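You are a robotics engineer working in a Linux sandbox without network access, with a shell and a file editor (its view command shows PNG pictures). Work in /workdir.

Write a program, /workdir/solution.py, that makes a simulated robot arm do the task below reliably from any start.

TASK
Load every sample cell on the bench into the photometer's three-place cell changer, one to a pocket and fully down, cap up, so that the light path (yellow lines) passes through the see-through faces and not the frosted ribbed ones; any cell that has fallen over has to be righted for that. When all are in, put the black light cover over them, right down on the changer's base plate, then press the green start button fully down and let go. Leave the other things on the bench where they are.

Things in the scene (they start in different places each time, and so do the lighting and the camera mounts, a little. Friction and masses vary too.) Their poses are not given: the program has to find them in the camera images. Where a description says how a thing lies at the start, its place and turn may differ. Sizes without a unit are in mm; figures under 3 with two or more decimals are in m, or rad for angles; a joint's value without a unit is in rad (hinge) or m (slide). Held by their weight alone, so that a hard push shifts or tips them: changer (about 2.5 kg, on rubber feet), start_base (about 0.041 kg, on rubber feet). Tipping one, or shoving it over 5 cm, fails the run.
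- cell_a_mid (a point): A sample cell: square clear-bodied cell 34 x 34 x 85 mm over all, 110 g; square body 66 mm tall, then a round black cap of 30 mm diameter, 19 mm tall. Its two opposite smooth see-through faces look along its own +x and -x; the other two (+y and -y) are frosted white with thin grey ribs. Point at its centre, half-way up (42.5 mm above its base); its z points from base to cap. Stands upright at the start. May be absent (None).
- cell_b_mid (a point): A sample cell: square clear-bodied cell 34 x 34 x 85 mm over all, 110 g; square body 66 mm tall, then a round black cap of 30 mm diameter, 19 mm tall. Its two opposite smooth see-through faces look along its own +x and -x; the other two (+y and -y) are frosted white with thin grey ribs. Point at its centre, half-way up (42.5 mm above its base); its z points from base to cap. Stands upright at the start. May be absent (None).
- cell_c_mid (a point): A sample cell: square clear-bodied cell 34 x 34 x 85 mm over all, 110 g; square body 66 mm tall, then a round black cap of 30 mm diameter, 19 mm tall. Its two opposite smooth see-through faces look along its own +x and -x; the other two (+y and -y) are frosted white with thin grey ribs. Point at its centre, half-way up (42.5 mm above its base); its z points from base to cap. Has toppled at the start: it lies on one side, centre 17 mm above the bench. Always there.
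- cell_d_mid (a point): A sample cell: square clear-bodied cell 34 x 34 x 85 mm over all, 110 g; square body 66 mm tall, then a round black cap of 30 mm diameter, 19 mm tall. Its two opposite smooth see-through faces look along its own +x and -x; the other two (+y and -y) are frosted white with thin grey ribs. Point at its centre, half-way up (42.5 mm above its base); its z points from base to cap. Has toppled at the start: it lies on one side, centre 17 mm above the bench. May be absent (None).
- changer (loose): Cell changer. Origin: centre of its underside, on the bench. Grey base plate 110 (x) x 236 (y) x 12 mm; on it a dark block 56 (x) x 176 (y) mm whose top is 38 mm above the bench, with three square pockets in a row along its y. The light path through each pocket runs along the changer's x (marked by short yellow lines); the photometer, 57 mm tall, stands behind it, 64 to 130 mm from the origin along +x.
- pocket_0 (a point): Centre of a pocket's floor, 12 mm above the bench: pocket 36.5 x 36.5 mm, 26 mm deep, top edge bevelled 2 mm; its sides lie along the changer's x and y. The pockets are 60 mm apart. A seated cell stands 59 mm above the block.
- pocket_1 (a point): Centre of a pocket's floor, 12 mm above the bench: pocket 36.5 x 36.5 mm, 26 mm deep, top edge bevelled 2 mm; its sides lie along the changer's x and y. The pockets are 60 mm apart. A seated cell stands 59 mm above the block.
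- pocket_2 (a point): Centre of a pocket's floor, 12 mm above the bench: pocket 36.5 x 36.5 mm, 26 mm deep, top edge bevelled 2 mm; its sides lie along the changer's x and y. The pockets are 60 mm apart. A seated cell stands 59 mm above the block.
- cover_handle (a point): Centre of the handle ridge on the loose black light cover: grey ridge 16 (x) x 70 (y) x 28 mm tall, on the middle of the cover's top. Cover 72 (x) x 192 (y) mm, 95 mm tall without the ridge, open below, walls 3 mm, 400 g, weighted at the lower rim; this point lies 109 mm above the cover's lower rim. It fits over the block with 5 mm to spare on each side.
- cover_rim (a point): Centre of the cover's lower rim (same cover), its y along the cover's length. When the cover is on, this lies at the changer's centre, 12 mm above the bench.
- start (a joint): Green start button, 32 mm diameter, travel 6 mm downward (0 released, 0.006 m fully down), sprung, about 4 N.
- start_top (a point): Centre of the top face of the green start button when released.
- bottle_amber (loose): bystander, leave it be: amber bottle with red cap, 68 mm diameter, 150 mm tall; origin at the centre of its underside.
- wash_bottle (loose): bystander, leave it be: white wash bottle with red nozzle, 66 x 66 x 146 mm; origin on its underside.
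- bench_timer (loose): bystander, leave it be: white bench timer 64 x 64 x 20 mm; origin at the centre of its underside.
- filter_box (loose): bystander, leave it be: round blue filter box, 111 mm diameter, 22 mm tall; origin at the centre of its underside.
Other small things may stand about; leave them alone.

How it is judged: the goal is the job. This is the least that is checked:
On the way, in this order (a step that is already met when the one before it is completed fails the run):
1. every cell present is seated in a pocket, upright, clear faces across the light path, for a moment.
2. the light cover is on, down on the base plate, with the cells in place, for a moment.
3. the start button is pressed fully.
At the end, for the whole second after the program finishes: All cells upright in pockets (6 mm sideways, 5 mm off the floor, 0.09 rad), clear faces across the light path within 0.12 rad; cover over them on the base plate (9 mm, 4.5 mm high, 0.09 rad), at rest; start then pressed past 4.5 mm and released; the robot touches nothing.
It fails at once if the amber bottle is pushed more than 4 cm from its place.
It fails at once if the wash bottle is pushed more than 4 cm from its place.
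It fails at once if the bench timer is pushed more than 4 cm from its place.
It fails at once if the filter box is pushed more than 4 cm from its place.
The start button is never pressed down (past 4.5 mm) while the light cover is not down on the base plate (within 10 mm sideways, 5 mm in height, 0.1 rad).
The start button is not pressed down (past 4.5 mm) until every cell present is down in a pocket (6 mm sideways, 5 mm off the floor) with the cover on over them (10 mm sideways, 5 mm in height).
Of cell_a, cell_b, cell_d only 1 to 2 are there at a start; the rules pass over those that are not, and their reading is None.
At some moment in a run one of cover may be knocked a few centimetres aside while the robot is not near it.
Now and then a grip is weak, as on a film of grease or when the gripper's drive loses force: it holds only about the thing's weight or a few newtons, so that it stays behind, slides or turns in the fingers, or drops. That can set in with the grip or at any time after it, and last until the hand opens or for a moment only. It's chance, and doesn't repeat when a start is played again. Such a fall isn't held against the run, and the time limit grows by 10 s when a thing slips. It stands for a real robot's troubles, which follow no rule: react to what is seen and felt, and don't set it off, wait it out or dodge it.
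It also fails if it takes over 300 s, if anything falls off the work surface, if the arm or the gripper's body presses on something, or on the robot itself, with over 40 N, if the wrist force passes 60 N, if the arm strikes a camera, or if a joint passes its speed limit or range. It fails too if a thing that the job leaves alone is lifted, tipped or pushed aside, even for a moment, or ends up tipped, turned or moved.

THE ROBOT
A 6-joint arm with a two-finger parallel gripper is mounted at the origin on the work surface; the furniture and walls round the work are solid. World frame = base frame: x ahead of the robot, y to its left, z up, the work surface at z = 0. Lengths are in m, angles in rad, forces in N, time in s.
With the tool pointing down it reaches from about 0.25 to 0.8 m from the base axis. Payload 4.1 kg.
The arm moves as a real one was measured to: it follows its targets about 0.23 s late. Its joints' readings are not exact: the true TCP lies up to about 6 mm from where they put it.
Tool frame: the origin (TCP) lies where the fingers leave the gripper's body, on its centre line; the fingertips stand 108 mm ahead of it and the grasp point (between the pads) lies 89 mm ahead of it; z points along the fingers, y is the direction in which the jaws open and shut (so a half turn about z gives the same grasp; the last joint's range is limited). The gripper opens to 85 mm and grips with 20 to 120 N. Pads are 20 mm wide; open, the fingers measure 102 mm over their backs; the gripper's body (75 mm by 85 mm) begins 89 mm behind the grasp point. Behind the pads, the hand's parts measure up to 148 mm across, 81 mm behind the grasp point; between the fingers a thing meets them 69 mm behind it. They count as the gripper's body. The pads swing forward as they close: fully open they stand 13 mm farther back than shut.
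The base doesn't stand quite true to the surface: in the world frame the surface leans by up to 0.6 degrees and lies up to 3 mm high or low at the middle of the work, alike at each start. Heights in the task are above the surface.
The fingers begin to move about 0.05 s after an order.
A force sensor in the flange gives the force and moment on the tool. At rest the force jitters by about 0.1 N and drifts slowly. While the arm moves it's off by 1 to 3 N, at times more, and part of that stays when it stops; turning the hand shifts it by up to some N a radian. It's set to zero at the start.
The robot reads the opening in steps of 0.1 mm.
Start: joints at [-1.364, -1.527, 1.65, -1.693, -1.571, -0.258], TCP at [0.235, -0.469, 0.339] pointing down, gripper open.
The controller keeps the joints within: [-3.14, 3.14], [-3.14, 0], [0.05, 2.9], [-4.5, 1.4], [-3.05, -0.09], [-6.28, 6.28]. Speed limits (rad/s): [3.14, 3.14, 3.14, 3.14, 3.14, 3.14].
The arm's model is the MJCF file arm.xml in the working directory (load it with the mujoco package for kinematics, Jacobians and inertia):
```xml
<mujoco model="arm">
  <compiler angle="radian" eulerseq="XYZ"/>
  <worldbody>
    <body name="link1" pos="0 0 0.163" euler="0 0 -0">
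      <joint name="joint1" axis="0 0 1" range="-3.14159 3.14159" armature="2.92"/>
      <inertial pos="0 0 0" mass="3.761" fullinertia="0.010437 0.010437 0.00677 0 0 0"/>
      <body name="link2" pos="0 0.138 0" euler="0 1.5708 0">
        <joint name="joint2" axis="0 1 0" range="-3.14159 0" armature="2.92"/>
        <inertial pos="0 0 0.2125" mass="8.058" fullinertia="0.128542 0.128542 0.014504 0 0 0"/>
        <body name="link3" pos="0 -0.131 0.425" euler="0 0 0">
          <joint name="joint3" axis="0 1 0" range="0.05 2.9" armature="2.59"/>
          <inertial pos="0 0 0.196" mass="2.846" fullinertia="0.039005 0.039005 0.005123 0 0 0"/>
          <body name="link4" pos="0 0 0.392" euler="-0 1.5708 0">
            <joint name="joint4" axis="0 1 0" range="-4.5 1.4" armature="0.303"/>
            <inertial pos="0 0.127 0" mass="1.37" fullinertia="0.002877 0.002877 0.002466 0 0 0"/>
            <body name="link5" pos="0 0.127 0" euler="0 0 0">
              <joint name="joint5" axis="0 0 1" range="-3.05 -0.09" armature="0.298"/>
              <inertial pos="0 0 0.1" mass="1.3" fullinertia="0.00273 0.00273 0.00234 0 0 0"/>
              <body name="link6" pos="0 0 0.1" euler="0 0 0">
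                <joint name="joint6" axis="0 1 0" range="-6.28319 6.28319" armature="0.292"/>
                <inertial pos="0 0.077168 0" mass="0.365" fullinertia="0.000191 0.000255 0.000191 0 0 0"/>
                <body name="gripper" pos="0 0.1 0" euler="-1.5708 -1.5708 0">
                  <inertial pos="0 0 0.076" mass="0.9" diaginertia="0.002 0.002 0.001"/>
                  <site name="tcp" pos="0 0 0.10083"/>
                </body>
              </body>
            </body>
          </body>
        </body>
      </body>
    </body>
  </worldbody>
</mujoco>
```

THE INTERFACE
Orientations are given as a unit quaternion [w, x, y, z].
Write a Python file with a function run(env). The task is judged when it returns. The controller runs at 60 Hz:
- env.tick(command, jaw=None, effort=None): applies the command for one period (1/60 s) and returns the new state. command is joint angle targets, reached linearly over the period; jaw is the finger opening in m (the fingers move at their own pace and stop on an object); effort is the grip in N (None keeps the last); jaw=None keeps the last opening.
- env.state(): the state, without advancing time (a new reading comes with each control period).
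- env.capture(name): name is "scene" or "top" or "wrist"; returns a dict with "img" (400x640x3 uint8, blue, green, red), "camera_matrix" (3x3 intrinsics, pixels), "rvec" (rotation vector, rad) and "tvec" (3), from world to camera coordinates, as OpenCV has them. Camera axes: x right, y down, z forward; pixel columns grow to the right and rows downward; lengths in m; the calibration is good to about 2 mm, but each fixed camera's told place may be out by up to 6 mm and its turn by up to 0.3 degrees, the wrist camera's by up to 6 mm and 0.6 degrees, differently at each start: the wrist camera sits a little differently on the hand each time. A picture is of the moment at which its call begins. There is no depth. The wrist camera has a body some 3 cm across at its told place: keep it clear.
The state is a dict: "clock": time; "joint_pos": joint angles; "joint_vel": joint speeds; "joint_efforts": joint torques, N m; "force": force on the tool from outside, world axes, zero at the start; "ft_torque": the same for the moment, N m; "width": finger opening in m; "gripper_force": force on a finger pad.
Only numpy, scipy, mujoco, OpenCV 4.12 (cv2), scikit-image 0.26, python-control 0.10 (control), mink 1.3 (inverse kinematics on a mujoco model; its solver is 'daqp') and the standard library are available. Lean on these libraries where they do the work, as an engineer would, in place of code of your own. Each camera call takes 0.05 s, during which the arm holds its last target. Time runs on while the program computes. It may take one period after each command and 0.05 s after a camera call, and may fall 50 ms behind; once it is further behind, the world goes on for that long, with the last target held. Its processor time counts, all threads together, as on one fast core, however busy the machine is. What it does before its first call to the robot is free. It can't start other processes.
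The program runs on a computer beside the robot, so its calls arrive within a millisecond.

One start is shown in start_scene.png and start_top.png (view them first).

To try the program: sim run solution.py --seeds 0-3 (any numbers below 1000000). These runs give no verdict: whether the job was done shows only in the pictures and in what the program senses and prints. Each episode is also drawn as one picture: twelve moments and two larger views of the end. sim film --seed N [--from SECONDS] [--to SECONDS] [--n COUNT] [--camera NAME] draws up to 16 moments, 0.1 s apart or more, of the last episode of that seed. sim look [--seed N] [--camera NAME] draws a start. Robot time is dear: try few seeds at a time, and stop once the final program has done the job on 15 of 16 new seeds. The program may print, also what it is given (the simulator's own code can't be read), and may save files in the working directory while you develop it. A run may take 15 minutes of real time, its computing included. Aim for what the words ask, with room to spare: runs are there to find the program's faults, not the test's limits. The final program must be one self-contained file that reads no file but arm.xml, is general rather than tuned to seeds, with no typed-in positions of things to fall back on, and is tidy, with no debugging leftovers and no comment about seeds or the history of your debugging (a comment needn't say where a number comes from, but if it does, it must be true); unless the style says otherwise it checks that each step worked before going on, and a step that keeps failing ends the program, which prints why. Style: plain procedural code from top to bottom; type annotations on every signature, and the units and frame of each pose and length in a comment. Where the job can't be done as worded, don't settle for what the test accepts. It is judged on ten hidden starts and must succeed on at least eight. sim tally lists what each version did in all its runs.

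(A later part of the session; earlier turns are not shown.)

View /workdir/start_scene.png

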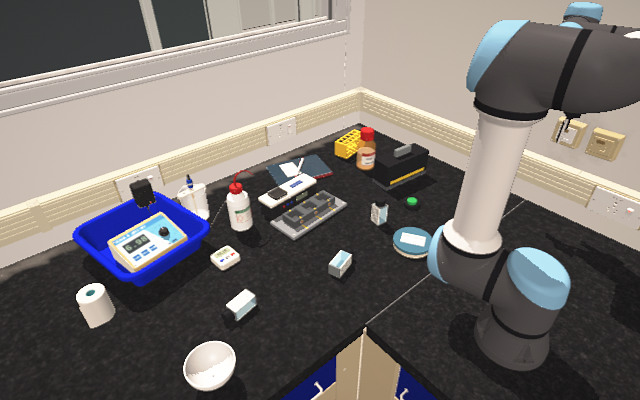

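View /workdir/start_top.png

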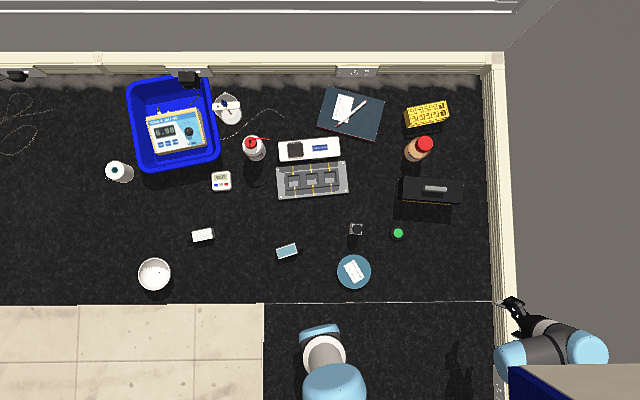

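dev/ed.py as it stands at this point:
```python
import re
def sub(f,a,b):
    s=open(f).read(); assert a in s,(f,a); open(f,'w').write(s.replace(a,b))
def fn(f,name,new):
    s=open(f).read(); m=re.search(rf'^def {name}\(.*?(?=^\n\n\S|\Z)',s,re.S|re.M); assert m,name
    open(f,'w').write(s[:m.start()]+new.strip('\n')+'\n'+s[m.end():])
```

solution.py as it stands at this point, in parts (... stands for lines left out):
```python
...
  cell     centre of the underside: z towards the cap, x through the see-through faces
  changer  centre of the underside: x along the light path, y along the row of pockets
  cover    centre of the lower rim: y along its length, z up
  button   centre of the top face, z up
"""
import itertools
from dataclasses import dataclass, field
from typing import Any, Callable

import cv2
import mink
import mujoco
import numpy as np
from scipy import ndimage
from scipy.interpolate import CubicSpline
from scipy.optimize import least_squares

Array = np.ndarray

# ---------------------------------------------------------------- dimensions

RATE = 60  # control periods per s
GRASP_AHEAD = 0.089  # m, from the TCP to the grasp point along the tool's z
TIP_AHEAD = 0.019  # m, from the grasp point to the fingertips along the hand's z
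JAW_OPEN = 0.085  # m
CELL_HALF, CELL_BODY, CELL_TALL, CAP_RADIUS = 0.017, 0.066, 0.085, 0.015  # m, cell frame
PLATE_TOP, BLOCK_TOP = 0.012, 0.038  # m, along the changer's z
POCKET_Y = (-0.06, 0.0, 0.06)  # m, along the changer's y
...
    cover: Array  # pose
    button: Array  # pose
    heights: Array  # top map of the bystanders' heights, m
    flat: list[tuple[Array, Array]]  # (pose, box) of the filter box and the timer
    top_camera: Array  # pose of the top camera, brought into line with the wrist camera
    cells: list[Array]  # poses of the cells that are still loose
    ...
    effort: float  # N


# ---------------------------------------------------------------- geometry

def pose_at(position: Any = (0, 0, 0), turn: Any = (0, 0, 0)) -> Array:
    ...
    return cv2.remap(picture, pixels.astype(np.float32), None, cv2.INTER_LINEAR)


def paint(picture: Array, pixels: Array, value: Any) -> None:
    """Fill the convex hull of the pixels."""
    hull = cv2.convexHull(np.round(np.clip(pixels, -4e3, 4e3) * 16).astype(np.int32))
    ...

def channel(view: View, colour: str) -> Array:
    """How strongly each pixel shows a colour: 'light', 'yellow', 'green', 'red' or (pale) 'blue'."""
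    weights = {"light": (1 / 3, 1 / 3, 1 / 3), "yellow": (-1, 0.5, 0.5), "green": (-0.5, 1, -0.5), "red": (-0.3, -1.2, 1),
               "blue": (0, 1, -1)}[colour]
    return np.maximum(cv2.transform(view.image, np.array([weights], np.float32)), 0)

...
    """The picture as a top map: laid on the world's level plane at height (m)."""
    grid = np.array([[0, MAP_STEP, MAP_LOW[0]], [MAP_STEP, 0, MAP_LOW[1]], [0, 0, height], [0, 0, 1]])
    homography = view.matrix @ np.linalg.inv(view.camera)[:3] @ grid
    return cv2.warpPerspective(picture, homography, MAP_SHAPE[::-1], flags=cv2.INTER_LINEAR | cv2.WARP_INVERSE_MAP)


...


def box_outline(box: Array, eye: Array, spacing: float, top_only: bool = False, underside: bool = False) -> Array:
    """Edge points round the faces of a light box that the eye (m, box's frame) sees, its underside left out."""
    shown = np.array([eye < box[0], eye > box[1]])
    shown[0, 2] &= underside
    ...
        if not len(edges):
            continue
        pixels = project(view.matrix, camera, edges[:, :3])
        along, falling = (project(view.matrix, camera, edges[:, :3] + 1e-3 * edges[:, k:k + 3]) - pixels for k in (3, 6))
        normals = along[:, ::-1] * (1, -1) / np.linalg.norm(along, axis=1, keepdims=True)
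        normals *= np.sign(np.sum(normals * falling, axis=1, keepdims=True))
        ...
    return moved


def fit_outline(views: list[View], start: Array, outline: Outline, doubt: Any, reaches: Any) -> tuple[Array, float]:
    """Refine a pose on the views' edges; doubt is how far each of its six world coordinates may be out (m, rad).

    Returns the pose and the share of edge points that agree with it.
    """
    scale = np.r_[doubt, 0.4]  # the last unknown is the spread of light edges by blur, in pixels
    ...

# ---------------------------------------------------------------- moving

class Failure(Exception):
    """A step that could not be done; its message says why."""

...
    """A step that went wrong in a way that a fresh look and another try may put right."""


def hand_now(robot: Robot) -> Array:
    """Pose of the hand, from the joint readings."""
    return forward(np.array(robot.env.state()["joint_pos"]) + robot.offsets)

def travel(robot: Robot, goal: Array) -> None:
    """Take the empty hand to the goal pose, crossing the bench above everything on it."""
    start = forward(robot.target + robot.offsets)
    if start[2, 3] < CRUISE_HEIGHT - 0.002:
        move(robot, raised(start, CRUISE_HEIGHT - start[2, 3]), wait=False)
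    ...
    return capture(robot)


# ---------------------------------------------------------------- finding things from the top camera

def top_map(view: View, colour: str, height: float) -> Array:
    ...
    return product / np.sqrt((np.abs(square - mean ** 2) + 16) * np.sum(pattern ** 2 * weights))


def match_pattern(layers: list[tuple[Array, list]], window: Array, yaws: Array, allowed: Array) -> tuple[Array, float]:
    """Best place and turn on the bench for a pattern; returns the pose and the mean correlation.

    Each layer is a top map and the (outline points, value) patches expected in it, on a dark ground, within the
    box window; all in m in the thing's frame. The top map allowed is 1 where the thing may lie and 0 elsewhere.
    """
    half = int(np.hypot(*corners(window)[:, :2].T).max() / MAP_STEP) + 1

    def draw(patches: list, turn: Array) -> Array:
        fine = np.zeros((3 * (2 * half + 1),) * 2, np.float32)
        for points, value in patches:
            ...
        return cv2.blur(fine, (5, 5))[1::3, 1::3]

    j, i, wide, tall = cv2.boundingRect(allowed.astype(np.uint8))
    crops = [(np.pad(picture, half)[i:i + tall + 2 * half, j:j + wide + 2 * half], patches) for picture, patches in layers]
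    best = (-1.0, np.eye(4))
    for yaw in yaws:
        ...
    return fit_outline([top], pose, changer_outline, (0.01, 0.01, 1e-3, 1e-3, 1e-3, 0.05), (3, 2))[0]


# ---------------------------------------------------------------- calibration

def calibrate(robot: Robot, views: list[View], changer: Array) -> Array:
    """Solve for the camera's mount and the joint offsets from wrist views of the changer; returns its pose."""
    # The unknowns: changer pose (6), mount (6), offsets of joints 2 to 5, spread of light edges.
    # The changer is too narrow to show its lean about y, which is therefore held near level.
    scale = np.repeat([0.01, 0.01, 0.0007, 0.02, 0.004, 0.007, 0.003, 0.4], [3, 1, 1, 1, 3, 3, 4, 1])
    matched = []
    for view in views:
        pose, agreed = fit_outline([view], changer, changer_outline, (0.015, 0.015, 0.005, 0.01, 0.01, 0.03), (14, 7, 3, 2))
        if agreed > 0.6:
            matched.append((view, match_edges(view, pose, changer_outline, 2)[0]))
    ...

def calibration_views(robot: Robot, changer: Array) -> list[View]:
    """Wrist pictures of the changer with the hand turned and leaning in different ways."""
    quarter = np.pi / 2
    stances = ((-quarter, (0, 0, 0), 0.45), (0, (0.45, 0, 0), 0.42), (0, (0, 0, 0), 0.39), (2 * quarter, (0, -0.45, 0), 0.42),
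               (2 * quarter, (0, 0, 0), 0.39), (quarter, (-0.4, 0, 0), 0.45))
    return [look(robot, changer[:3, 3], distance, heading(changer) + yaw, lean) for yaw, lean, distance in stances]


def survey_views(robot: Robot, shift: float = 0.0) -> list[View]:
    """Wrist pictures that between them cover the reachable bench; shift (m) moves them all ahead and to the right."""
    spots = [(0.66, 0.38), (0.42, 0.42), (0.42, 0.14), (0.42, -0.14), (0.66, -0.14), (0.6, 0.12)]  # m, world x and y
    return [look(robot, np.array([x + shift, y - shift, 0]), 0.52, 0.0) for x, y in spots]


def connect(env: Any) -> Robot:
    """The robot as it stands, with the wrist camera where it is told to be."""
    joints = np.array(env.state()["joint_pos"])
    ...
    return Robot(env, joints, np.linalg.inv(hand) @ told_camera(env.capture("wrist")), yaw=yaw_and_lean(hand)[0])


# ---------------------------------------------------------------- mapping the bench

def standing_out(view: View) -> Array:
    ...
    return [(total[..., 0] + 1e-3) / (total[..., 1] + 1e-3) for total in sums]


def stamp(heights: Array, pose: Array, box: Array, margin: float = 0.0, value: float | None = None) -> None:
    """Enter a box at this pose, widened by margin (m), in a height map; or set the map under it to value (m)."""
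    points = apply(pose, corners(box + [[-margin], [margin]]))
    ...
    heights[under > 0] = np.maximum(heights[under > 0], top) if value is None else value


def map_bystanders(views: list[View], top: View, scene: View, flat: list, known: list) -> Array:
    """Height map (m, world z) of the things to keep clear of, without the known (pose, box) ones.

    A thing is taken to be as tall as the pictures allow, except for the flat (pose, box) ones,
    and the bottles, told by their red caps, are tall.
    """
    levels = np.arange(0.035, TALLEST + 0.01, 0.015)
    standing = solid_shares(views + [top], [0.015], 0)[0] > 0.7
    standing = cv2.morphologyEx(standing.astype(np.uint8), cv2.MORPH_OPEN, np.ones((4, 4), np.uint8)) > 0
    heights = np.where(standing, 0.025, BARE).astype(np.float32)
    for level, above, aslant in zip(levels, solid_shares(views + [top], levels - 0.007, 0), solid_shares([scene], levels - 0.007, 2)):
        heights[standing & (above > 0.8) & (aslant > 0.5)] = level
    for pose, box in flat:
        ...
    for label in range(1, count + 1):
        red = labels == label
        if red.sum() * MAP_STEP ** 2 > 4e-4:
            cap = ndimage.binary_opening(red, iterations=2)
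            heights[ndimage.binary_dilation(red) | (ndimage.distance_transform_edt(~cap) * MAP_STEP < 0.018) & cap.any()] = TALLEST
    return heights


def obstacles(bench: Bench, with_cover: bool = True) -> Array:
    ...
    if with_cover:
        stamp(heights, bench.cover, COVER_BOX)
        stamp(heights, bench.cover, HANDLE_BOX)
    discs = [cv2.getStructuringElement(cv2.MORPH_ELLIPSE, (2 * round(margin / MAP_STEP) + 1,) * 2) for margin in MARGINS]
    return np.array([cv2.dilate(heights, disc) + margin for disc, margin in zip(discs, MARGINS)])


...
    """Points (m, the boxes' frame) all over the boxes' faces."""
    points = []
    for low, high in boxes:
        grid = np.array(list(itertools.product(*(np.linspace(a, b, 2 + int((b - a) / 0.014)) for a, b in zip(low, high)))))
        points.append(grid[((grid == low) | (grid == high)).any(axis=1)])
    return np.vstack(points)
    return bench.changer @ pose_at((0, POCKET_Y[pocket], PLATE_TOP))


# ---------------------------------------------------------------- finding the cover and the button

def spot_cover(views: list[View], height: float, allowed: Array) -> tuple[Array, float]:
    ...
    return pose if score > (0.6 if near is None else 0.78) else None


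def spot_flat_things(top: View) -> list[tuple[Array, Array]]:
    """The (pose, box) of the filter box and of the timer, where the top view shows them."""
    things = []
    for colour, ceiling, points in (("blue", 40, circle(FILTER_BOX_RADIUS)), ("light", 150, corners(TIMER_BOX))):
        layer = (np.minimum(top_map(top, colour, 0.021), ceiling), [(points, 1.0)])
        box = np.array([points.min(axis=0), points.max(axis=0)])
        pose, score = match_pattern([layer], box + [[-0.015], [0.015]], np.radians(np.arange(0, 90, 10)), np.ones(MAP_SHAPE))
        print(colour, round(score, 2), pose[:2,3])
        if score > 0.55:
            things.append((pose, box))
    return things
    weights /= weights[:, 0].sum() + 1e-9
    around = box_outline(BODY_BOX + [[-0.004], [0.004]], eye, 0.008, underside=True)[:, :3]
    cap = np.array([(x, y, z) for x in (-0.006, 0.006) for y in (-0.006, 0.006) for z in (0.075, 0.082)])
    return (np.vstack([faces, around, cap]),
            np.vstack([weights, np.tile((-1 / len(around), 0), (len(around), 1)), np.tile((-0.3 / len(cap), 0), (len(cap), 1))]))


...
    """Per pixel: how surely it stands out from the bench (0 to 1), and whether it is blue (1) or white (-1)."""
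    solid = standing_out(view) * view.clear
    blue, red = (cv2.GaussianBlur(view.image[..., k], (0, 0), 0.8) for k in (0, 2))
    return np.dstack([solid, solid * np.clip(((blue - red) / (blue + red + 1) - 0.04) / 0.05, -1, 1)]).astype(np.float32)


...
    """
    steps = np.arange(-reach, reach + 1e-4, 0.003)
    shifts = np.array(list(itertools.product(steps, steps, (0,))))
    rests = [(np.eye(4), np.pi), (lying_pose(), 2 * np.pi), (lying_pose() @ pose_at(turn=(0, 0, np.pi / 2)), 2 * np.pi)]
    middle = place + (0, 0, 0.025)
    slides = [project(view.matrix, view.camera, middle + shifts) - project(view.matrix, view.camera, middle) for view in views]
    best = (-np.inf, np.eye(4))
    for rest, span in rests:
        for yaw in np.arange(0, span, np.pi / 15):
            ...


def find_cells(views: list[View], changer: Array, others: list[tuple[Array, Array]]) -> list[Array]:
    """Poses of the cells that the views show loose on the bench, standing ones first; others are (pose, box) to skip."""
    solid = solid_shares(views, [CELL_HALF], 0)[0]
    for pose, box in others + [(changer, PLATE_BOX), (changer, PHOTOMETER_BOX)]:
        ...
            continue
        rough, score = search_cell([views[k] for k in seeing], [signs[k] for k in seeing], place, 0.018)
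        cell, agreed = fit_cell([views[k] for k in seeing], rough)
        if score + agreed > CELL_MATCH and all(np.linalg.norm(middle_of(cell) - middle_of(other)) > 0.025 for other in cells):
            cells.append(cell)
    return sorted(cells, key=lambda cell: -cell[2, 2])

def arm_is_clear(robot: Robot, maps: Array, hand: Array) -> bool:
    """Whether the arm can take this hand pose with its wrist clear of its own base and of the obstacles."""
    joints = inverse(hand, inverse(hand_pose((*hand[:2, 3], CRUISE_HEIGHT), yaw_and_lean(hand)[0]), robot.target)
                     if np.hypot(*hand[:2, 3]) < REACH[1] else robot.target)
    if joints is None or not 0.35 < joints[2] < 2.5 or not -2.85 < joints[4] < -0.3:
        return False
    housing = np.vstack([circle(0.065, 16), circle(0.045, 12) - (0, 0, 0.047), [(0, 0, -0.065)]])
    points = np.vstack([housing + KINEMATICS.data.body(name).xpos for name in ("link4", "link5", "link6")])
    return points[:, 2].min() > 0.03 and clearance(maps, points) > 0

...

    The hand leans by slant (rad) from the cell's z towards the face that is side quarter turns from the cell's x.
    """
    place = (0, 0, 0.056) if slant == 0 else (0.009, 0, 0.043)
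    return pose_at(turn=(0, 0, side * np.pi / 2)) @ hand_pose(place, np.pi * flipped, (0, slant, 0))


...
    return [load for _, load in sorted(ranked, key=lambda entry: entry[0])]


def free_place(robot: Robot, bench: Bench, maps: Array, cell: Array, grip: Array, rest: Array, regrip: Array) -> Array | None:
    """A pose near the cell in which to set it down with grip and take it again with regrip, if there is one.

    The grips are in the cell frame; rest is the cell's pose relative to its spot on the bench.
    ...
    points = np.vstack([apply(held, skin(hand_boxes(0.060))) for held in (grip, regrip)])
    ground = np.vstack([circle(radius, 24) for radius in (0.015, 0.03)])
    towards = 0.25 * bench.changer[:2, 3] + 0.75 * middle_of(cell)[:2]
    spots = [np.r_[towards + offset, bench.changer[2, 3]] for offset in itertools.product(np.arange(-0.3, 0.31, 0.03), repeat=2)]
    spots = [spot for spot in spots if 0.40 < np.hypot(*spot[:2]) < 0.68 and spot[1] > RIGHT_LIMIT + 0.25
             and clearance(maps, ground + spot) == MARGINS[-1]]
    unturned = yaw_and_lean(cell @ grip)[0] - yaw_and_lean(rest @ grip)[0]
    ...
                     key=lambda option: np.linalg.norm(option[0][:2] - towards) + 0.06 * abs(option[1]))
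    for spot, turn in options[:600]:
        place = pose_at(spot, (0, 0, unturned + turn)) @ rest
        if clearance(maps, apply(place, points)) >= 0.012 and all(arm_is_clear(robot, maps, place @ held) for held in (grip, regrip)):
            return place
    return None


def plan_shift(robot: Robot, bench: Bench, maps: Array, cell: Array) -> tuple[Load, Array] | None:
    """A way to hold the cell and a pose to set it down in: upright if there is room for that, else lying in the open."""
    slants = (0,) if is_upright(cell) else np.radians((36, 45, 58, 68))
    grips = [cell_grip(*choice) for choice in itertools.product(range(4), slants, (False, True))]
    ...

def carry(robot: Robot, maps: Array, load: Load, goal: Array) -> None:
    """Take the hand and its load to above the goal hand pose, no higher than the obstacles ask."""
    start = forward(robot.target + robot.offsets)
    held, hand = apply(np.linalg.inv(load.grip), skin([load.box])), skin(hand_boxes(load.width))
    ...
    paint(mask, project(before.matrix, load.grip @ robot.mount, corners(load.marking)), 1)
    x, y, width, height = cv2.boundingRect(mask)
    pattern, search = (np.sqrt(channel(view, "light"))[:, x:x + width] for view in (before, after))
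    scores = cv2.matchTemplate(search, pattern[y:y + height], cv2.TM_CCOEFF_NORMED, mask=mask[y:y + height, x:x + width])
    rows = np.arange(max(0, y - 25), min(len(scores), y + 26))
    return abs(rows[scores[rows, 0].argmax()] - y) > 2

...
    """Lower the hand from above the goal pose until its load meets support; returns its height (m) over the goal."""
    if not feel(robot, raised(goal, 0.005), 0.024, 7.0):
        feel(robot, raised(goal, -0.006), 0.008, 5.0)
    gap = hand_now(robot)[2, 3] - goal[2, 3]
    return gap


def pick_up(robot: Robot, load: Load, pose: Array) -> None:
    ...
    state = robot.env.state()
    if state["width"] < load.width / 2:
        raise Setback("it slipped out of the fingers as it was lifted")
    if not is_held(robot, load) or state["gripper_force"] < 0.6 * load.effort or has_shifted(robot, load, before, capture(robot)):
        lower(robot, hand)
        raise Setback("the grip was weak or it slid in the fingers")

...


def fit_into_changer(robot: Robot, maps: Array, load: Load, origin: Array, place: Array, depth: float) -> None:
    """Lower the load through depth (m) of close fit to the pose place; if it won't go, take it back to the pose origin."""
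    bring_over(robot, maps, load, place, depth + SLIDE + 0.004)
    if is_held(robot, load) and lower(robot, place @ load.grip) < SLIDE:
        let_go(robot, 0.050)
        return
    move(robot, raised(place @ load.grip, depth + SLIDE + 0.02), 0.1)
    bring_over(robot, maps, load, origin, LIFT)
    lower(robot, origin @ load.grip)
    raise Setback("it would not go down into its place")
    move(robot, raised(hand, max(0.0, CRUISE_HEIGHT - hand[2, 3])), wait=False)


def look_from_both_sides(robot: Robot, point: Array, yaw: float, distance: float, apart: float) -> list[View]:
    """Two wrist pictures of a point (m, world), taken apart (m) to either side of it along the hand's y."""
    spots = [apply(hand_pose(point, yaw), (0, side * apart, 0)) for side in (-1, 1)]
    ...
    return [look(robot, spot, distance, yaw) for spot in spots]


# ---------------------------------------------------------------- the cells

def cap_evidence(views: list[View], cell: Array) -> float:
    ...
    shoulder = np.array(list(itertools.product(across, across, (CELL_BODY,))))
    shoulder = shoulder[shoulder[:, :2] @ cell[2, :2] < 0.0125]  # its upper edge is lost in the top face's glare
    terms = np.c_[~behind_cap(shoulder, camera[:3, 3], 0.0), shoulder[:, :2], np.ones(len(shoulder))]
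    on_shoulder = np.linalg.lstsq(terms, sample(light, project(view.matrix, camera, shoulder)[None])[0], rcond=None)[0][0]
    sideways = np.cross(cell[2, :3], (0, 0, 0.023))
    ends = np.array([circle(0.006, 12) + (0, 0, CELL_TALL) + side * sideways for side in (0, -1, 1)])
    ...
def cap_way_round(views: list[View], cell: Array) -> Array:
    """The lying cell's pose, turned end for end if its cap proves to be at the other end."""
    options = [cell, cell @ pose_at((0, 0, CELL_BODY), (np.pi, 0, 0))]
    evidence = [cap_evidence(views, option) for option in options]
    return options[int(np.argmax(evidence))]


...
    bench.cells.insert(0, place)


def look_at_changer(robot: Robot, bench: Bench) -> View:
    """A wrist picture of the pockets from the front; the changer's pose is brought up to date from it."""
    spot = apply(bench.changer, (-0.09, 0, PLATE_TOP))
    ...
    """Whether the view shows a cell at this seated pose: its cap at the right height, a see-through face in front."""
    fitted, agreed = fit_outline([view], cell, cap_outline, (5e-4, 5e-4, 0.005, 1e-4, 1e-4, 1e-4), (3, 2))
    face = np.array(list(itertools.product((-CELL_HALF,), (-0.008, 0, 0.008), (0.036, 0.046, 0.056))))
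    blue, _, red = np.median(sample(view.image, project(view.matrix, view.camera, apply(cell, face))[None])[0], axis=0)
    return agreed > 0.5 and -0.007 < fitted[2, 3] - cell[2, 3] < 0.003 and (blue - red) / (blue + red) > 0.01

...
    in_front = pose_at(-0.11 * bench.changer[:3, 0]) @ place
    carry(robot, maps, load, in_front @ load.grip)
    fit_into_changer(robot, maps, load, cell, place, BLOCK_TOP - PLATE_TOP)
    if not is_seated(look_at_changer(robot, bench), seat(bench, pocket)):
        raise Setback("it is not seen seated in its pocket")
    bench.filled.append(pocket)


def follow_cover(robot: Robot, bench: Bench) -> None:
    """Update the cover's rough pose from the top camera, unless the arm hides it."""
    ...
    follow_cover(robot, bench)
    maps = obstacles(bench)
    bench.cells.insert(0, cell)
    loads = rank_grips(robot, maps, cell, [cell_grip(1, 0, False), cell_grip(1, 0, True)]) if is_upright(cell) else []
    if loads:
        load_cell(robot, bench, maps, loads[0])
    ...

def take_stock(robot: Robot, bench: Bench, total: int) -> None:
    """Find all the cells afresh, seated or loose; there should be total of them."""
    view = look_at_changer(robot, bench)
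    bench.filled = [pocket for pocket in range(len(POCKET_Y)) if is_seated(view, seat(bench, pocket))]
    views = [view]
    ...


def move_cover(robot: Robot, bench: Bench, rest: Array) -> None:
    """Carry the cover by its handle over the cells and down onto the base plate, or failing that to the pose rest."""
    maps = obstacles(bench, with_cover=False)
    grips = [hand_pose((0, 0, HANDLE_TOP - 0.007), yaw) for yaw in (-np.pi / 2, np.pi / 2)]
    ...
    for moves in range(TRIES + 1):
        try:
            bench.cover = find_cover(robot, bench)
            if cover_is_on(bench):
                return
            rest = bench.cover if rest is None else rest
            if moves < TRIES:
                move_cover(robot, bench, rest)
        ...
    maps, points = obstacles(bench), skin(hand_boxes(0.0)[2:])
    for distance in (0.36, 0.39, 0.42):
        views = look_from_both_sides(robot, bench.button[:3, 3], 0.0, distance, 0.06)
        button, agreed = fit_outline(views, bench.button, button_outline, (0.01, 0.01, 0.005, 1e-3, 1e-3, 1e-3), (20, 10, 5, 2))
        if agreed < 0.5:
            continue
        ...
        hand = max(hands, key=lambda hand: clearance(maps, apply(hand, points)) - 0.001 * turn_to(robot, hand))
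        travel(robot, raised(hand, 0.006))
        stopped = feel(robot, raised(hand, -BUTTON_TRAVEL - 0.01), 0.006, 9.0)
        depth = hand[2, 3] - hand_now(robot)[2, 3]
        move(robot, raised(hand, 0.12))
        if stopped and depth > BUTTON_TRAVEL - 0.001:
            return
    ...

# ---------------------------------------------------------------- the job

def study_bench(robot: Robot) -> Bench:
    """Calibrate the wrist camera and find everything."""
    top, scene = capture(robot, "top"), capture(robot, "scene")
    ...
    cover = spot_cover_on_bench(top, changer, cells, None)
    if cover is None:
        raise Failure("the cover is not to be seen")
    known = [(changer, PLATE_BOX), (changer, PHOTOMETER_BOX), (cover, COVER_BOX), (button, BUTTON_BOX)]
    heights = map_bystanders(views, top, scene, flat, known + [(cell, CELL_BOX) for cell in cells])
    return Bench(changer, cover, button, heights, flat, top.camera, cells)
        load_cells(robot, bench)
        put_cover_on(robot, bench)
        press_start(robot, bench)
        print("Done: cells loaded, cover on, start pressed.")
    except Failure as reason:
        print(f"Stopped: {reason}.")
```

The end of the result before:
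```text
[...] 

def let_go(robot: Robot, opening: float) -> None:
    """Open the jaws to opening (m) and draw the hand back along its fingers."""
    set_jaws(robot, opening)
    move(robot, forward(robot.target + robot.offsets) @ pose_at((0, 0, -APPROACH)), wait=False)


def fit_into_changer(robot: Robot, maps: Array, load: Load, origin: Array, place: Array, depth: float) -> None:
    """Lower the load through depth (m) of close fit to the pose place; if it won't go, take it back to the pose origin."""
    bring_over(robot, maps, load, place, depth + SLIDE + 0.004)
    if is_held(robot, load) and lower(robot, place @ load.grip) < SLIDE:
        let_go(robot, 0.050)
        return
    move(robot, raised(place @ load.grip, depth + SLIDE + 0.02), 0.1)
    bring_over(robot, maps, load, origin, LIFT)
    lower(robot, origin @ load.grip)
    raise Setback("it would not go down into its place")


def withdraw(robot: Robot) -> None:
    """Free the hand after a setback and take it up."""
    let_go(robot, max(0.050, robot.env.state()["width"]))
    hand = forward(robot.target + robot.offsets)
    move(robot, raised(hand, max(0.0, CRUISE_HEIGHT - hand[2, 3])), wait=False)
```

```bash
cd /workdir; cat > dev/e8.py <<'E'
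from ed import *
import re
S='solution.py'
def r(a,b): sub(S,a,b)
r("JAW_OPEN = 0.085  # m\n","")
r("        print(colour, round(score, 2), pose[:2,3])\n","")
r("from typing import Any, Callable","from typing import Any, Callable, Sequence")
r("from scipy import ndimage","from numpy.typing import ArrayLike\nfrom scipy import ndimage")
r("Array = np.ndarray\n","Array = np.ndarray\nPlaced = tuple[Array, Array]  # a thing's pose and its box\nPatch = tuple[Array, float]  # outline points (m, a thing's frame) and how light it is within them\n")
s=open(S).read()
s=re.sub(r"\b(position|turn|points|lean|start|end|falling|doubt|heights|boxes): Any",r"\1: ArrayLike",s)
s=s.replace("value: Any","value: float").replace("reaches: Any","reaches: Sequence[int]").replace("list[tuple[Array, Array]]","list[Placed]")
s=s.replace("flat: list, known: list","flat: list[Placed], known: list[Placed]").replace("list[tuple[Array, list]]","list[tuple[Array, list[Patch]]]").replace("patches: list,","patches: list[Patch],")
open(S,'w').write(s)
# exceptions and connect go with their kind
s=open(S).read(); a=s.index("class Failure"); b=s.index("def hand_now"); blk=s[a:b]; s=s[:a]+s[b:]
s=s.replace("# ---------------------------------------------------------------- geometry",blk+"# ---------------------------------------------------------------- geometry")
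a=s.index("def connect"); b=s.index("# ---------------------------------------------------------------- mapping"); blk=s[a:b]; s=s[:a]+s[b:]
s=s.replace("def study_bench",blk+"def study_bench")
a=s.index("def look_from_both_sides"); b=s.index("# ---------------------------------------------------------------- the cells"); blk=s[a:b]; s=s[:a]+s[b:]
s=s.replace("# ---------------------------------------------------------------- finding things from the top camera",blk+"# ---------------------------------------------------------------- matching patterns from above")
s=s.replace("- calibration\n","- calibrating and surveying\n").replace("- finding the cover and the button","- spotting the cover, the button and the flat things")
open(S,'w').write(s)
r("its underside left out.\"\"\"","by default bar its underside.\"\"\"")
r("def hand_now(robot: Robot) -> Array:",'''def hand_target(robot: Robot) -> Array:
    """Pose of the hand that the last joint command asks for."""
    return forward(robot.target + robot.offsets)


def hand_now(robot: Robot) -> Array:''')
s=open(S).read(); i=s.index("def hand_now"); open(S,'w').write(s[:i]+s[i:].replace("forward(robot.target + robot.offsets)","hand_target(robot)"))
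fn(S,'settle','''
def settle(robot: Robot) -> None:
    """Wait, for a second at most, until the joints have caught up with their targets."""
    for _ in range(RATE):
        if np.abs(robot.env.tick(robot.target)["joint_pos"] - robot.target).max() < 4e-4:
            return
''')
fn(S,'set_jaws','''
def set_jaws(robot: Robot, opening: float) -> None:
    """Move the fingers to an opening (m) or against a thing, and wait for them to stop."""
    widths = []
    while len(widths) < 2 * RATE and (len(widths) < 15 or np.ptp(widths[-8:]) > 2e-4):
        widths.append(robot.env.tick(robot.target, opening)["width"])
''')
r('''    weights = {"light": (1 / 3, 1 / 3, 1 / 3), "yellow": (-1, 0.5, 0.5), "green": (-0.5, 1, -0.5), "red": (-0.3, -1.2, 1),
               "blue"''','''    weights = {"light": (1 / 3, 1 / 3, 1 / 3), "yellow": (-1, 0.5, 0.5), "green": (-0.5, 1, -0.5),
               "red": (-0.3, -1.2, 1), "blue"''')
r("    return cv2.warpPerspective(picture, homography, MAP_SHAPE[::-1], flags=cv2.INTER_LINEAR | cv2.WARP_INVERSE_MAP)","    return cv2.warpPerspective(picture, homography, MAP_SHAPE[::-1], flags=cv2.INTER_LINEAR | cv2.WARP_INVERSE_MAP)")
r("        along, falling = (project(view.matrix, camera, edges[:, :3] + 1e-3 * edges[:, k:k + 3]) - pixels for k in (3, 6))","        along, falling = (project(view.matrix, camera, edges[:, :3] + 1e-3 * direction) - pixels\n                          for direction in (edges[:, 3:6], edges[:, 6:]))")
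r('''def fit_outline(views: list[View], start: Array, outline: Outline, doubt: ArrayLike, reaches: Sequence[int]) -> tuple[Array, float]:''','''def fit_outline(views: list[View], start: Array, outline: Outline, doubt: ArrayLike,
                reaches: Sequence[int]) -> tuple[Array, float]:''')
r("    Returns the pose and the share of edge points that agree with it.","    The edges are sought once at each of the reaches (pixels). Returns the pose and the share of them that agree.")
r("def match_pattern(layers: list[tuple[Array, list[Patch]]], window: Array, yaws: Array, allowed: Array) ->","def match_pattern(layers: list[tuple[Array, list[Patch]]], window: Array, yaws: Array,\n                  allowed: Array) ->")
r("Each layer is a top map and the (outline points, value) patches expected in it, on a dark ground, within the\n    box window; all in m in the thing's frame. The top","Each layer is a top map and the patches expected in it, on a dark ground, within the box window\n    (m, the thing's frame). The top")
r("    crops = [(np.pad(picture, half)[i:i + tall + 2 * half, j:j + wide + 2 * half], patches) for picture, patches in layers]","    crop = np.s_[i:i + tall + 2 * half, j:j + wide + 2 * half]\n    crops = [(np.pad(picture, half)[crop], patches) for picture, patches in layers]")
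r('''    matched = []
    for view in views:
        pose, agreed = fit_outline([view], changer, changer_outline, (0.015, 0.015, 0.005, 0.01, 0.01, 0.03), (14''','''    doubt, matched = (0.015, 0.015, 0.005, 0.01, 0.01, 0.03), []
    for view in views:
        pose, agreed = fit_outline([view], changer, changer_outline, doubt, (14''')
r('''    quarter = np.pi / 2
    stances = ((-quarter, (0, 0, 0), 0.45), (0, (0.45, 0, 0), 0.42), (0, (0, 0, 0), 0.39), (2 * quarter, (0, -0.45, 0), 0.42),
               (2 * quarter, (0, 0, 0), 0.39), (quarter, (-0.4, 0, 0), 0.45))''','''    # Each stance: yaw from the changer's (rad), lean (rad, world), camera's distance (m).
    stances = ((-np.pi / 2, (0, 0, 0), 0.45), (0, (0.45, 0, 0), 0.42), (0, (0, 0, 0), 0.39),
               (np.pi, (0, -0.45, 0), 0.42), (np.pi, (0, 0, 0), 0.39), (np.pi / 2, (-0.4, 0, 0), 0.45))''')
r("(0.6, 0.12)]  # m, world x and y","(0.6, 0.12)]  # m, world")
r("without the known (pose, box) ones.\n\n    A thing is taken to be as tall as the pictures allow, except for the flat (pose, box) ones,\n    and the bottles, told by their red caps, are tall.","without the known ones.\n\n    A thing is taken to be as tall as the pictures allow, unless it is one of the flat ones.\n    The bottles are told by their red caps and are always entered as tall.")
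r("    for level, above, aslant in zip(levels, solid_shares(views + [top], levels - 0.007, 0), solid_shares([scene], levels - 0.007, 2)):","    from_above, from_aside = solid_shares(views + [top], levels - 0.007, 0), solid_shares([scene], levels - 0.007, 2)\n    for level, above, aslant in zip(levels, from_above, from_aside):")
r('''            cap = ndimage.binary_opening(red, iterations=2)
            heights[ndimage.binary_dilation(red) | (ndimage.distance_transform_edt(~cap) * MAP_STEP < 0.018) & cap.any()] = TALLEST
''','''            cap = ndimage.binary_opening(red, iterations=2)
            shoulder = cap.any() & (ndimage.distance_transform_edt(~cap) * MAP_STEP < 0.018)
            heights[ndimage.binary_dilation(red) | shoulder] = TALLEST
''')
r('''    discs = [cv2.getStructuringElement(cv2.MORPH_ELLIPSE, (2 * round(margin / MAP_STEP) + 1,) * 2) for margin in MARGINS]
''','''    sizes = [2 * round(margin / MAP_STEP) + 1 for margin in MARGINS]
    discs = [cv2.getStructuringElement(cv2.MORPH_ELLIPSE, (size, size)) for size in sizes]
''')
r("        grid = np.array(list(itertools.product(*(np.linspace(a, b, 2 + int((b - a) / 0.014)) for a, b in zip(low, high)))))","        axes = [np.linspace(a, b, 2 + int((b - a) / 0.014)) for a, b in zip(low, high)]\n        grid = np.array(list(itertools.product(*axes)))")
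r('''        pose, score = match_pattern([layer], box + [[-0.015], [0.015]], np.radians(np.arange(0, 90, 10)), np.ones(MAP_SHAPE))''','''        window = box + [[-0.015], [0.015]]
        pose, score = match_pattern([layer], window, np.radians(np.arange(0, 90, 10)), np.ones(MAP_SHAPE))''')
r("The (pose, box) of the filter box and of the timer,","The filter box and the timer,"); r("# (pose, box) of the filter box and the timer","# the filter box and the timer")
r('''    return (np.vstack([faces, around, cap]),
            np.vstack([weights, np.tile((-1 / len(around), 0), (len(around), 1)), np.tile((-0.3 / len(cap), 0), (len(cap), 1))]))''','''    dark = [np.tile((-share / len(points), 0), (len(points), 1)) for points, share in ((around, 1.0), (cap, 0.3))]
    return np.vstack([faces, around, cap]), np.vstack([weights, *dark])''')
r('''    return np.dstack([solid, solid * np.clip(((blue - red) / (blue + red + 1) - 0.04) / 0.05, -1, 1)]).astype(np.float32)''','''    tint = np.clip(((blue - red) / (blue + red + 1) - 0.04) / 0.05, -1, 1)
    return np.dstack([solid, solid * tint]).astype(np.float32)''')
r('''    rests = [(np.eye(4), np.pi), (lying_pose(), 2 * np.pi), (lying_pose() @ pose_at(turn=(0, 0, np.pi / 2)), 2 * np.pi)]''','''    frosted_up = lying_pose() @ pose_at(turn=(0, 0, np.pi / 2))
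    rests = [(np.eye(4), np.pi), (lying_pose(), 2 * np.pi), (frosted_up, 2 * np.pi)]  # with the yaws to try, rad''')
r("project(view.matrix, view.camera, middle) for view in views]","project(view.matrix, view.camera, middle)\n              for view in views]")
r("standing ones first; others are (pose, box) to skip.","standing ones first; the others are passed over.")
r('''        if score + agreed > CELL_MATCH and all(np.linalg.norm(middle_of(cell) - middle_of(other)) > 0.025 for other in cells):''','''        is_new = all(np.linalg.norm(middle_of(cell) - middle_of(other)) > 0.025 for other in cells)
        if score + agreed > CELL_MATCH and is_new:''')
r('''    joints = inverse(hand, inverse(hand_pose((*hand[:2, 3], CRUISE_HEIGHT), yaw_and_lean(hand)[0]), robot.target)
                     if np.hypot(*hand[:2, 3]) < REACH[1] else robot.target)
''','''    overhead = inverse(hand_pose((*hand[:2, 3], CRUISE_HEIGHT), yaw_and_lean(hand)[0]), robot.target)
    joints = None if overhead is None else inverse(hand, overhead)
''')
r("(0, 0, -0.065)]])\n","(0, 0, -0.065)]])  # m, round a joint\n")
r("(0.009, 0, 0.043)\n","(0.009, 0, 0.043)  # m; off centre, to keep the tips off the bench\n")
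r("def free_place(robot: Robot, bench: Bench, maps: Array, cell: Array, grip: Array, rest: Array, regrip: Array) ->","def free_place(robot: Robot, bench: Bench, maps: Array, cell: Array, grip: Array, rest: Array,\n               regrip: Array) ->")
r('''    spots = [np.r_[towards + offset, bench.changer[2, 3]] for offset in itertools.product(np.arange(-0.3, 0.31, 0.03), repeat=2)]
''','''    offsets = itertools.product(np.arange(-0.3, 0.31, 0.03), repeat=2)  # m, world x and y
    spots = [np.r_[towards + offset, bench.changer[2, 3]] for offset in offsets]
''')
r('''        if clearance(maps, apply(place, points)) >= 0.012 and all(arm_is_clear(robot, maps, place @ held) for held in (grip, regrip)):
''','''        if (clearance(maps, apply(place, points)) >= 0.012
                and all(arm_is_clear(robot, maps, place @ held) for held in (grip, regrip))):
''')
r("A way to hold the cell and a pose to set it down in: upright if there is room for that, else lying in the open.","A way to hold the cell and a pose to set it down in: upright if there is room, else lying in the open.")
r('''    scores = cv2.matchTemplate(search, pattern[y:y + height], cv2.TM_CCOEFF_NORMED, mask=mask[y:y + height, x:x + width])
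''','''    mask = mask[y:y + height, x:x + width]
    scores = cv2.matchTemplate(search, pattern[y:y + height], cv2.TM_CCOEFF_NORMED, mask=mask)
''')
r("    gap = hand_now(robot)[2, 3] - goal[2, 3]\n    return gap\n","    return float(hand_now(robot)[2, 3] - goal[2, 3])\n")
r('''    if not is_held(robot, load) or state["gripper_force"] < 0.6 * load.effort or has_shifted(robot, load, before, capture(robot)):
''','''    weak = state["gripper_force"] < 0.6 * load.effort
    if weak or not is_held(robot, load) or has_shifted(robot, load, before, capture(robot)):
''')
r("Lower the load through depth (m) of close fit to the pose place; if it won't go, take it back to the pose origin.","Lower the load through depth (m) of close fit to the pose place; if it won't go, set it at the pose origin.")
r("depth + SLIDE + 0.02), 0.1)\n    bring_over(robot, maps, load, origin, LIFT)","depth + LIFT + 0.015), 0.1)\n    bring_over(robot, maps, load, origin, LIFT + 0.015)")
r('''    on_shoulder = np.linalg.lstsq(terms, sample(light, project(view.matrix, camera, shoulder)[None])[0], rcond=None)[0][0]''','''    shades = sample(light, project(view.matrix, camera, shoulder)[None])[0]
    on_shoulder = np.linalg.lstsq(terms, shades, rcond=None)[0][0]''')
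r('''    evidence = [cap_evidence(views, option) for option in options]
    return options[int(np.argmax(evidence))]''','''    return max(options, key=lambda option: cap_evidence(views, option))''')
fn(S,'look_at_changer','''
def look_at_changer(robot: Robot, bench: Bench, back: float) -> View:
    """A wrist picture of the pockets from back (m) in front of them; the changer's pose is updated if it has moved."""
    spot = apply(bench.changer, (-back, 0, PLATE_TOP))
    yaws = heading(bench.changer) + np.array([-0.5, 0, 0.5, 1]) * np.pi
    view = look(robot, spot, 0.44, min(yaws, key=lambda yaw: turn_to(robot, hand_pose(spot, yaw))))
    doubt = (0.01, 0.01, 1e-4, 1e-4, 1e-4, 0.05)
    changer, agreed = fit_outline([view], bench.changer, changer_outline, doubt, (6, 3, 2))
    moved = np.abs(apply(changer, corners(BLOCK_BOX)) - apply(bench.changer, corners(BLOCK_BOX))).max()  # m
    if agreed > 0.5 and moved > 0.0012:
        bench.changer = changer
    return view
''')
r("is_seated(look_at_changer(robot, bench), seat","is_seated(look_at_changer(robot, bench, 0.09), seat"); r("view = look_at_changer(robot, bench)","view = look_at_changer(robot, bench, 0.11)"); r("            look_at_changer(robot, bench)\n","            look_at_changer(robot, bench, 0.09)\n")
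r("    blue, _, red = np.median(sample(view.image, project(view.matrix, view.camera, apply(cell, face))[None])[0], axis=0)","    pixels = project(view.matrix, view.camera, apply(cell, face))\n    blue, _, red = np.median(sample(view.image, pixels[None])[0], axis=0)")
r("    bench.filled.append(pocket)\n","    bench.filled.append(pocket)\n    print(f\"A cell is seated in pocket {pocket}.\")\n")
r("    loads = rank_grips(robot, maps, cell, [cell_grip(1, 0, False), cell_grip(1, 0, True)]) if is_upright(cell) else []","    on_clear_faces = [cell_grip(1, 0, False), cell_grip(1, 0, True)]\n    loads = rank_grips(robot, maps, cell, on_clear_faces) if is_upright(cell) else []")
r('''            if cover_is_on(bench):
                return''','''            if cover_is_on(bench):
                print("The cover is on.")
                return''')
r("Carry the cover by its handle over the cells and down onto the base plate, or failing that to the pose rest.","Carry the cover by its handle over the cells and down onto the plate, or failing that to the pose rest.")
r("        button, agreed = fit_outline(views, bench.button, button_outline, (0.01, 0.01, 0.005, 1e-3, 1e-3, 1e-3), (20, 10, 5, 2))","        doubt = (0.01, 0.01, 0.005, 1e-3, 1e-3, 1e-3)\n        button, agreed = fit_outline(views, bench.button, button_outline, doubt, (20, 10, 5, 2))")
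r("        depth = hand[2, 3] - hand_now(robot)[2, 3]\n","        depth = hand[2, 3] - hand_now(robot)[2, 3]  # m below where the button's top was seen\n")
r('''    known = [(changer''','''    print(f"Found {len(cells)} cells, {sum(not is_upright(cell) for cell in cells)} of them toppled.")
    known = [(changer''')
r('''        print("Done: cells loaded, cover on, start pressed.")''','''        print("Start is pressed and released; the job is done.")''')
r("  button   centre of the top face, z up\n","  button   centre of the top face, z up\nA bare length inside a function is in m along the axes of the pose or box it is used with.\n\nThe wrist camera is first calibrated on the changer, and everything is then measured with it just before it is\ngripped. A toppled cell is gripped at a slant, turned upright onto the bench and gripped again from above.\n")
E
cp solution.py dev/sol_pre.py; PYTHONPATH=dev python dev/e8.py; awk 'length>120{print FILENAME": "FNR": "length}' solution.py; wc -l solution.py; python -m pyflakes solution.py 2>/dev/null; python -c "import solution"; grep -n "print(" solution.py; sim run solution.py --seeds 100-103
```

```text
1358 solution.py
1165:    print(f"A cell is seated in pocket {pocket}.")
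1217:            print(f"Setback with a cell: {reason}.")
1286:                print("The cover is on.")
1292:            print(f"Setback with the cover: {reason}.")
1342:    print(f"Found {len(cells)} cells, {sum(not is_upright(cell) for cell in cells)} of them toppled.")
1356:        print("Start is pressed and released; the job is done.")
1358:        print(f"Stopped: {reason}.")
seed 100: ran (161.39 s, 5.78 s of it while the program computed)
  peaks (forces smoothed over 0.04 s; joint_speed as a share of its limit): {'wrist_N': 32.91, 'joint_speed': 0.72}
  printed:
    Found 3 cells, 2 of them toppled.
    Setback with a cell: the grip was weak or it slid in the fingers.
    A cell is seated in pocket 0.
    A cell is seated in pocket 1.
    A cell is seated in pocket 2.
    The cover is on.
    Start is pressed and released; the job is done.
seed 101: ran (128.93 s, 5.45 s of it while the program computed)
  peaks (forces smoothed over 0.04 s; joint_speed as a share of its limit): {'wrist_N': 13.56, 'joint_speed': 0.71}
  printed:
    Found 3 cells, 1 of them toppled.
    A cell is seated in pocket 2.
    A cell is seated in pocket 0.
    A cell is seated in pocket 1.
    The cover is on.
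    Start is pressed and released; the job is done.
seed 102: ran (142.33 s, 5.18 s of it while the program computed)
  peaks (forces smoothed over 0.04 s; joint_speed as a share of its limit): {'wrist_N': 20.67, 'joint_speed': 0.71}
  printed:
    Found 2 cells, 1 of them toppled.
    A cell is seated in pocket 2.
    Setback with a cell: the grip was weak or it slid in the fingers.
    Setback with a cell: the grip was weak or it slid in the fingers.
    A cell is seated in pocket 0.
    The cover is on.
    Start is pressed and released; the job is done.
seed 103: ran (82.35 s, 5.4 s of it while the program computed)
  peaks (forces smoothed over 0.04 s; joint_speed as a share of its limit): {'wrist_N': 13.49, 'joint_speed': 0.71}
  printed:
    Found 3 cells, 2 of them toppled.
    A cell is seated in pocket 0.
    Setback with a cell: the grip was weak or it slid in the fingers.
    Stopped: the arm can't reach [0.689 0.042 0.08 ].
seed 100 drawn, picture: /workdir/pics/film_25_100.png
seed 101 drawn, picture: /workdir/pics/film_25_101.png
seed 102 drawn, picture: /workdir/pics/film_25_102.png
seed 103 drawn, picture: /workdir/pics/film_25_103.png
4 run
```

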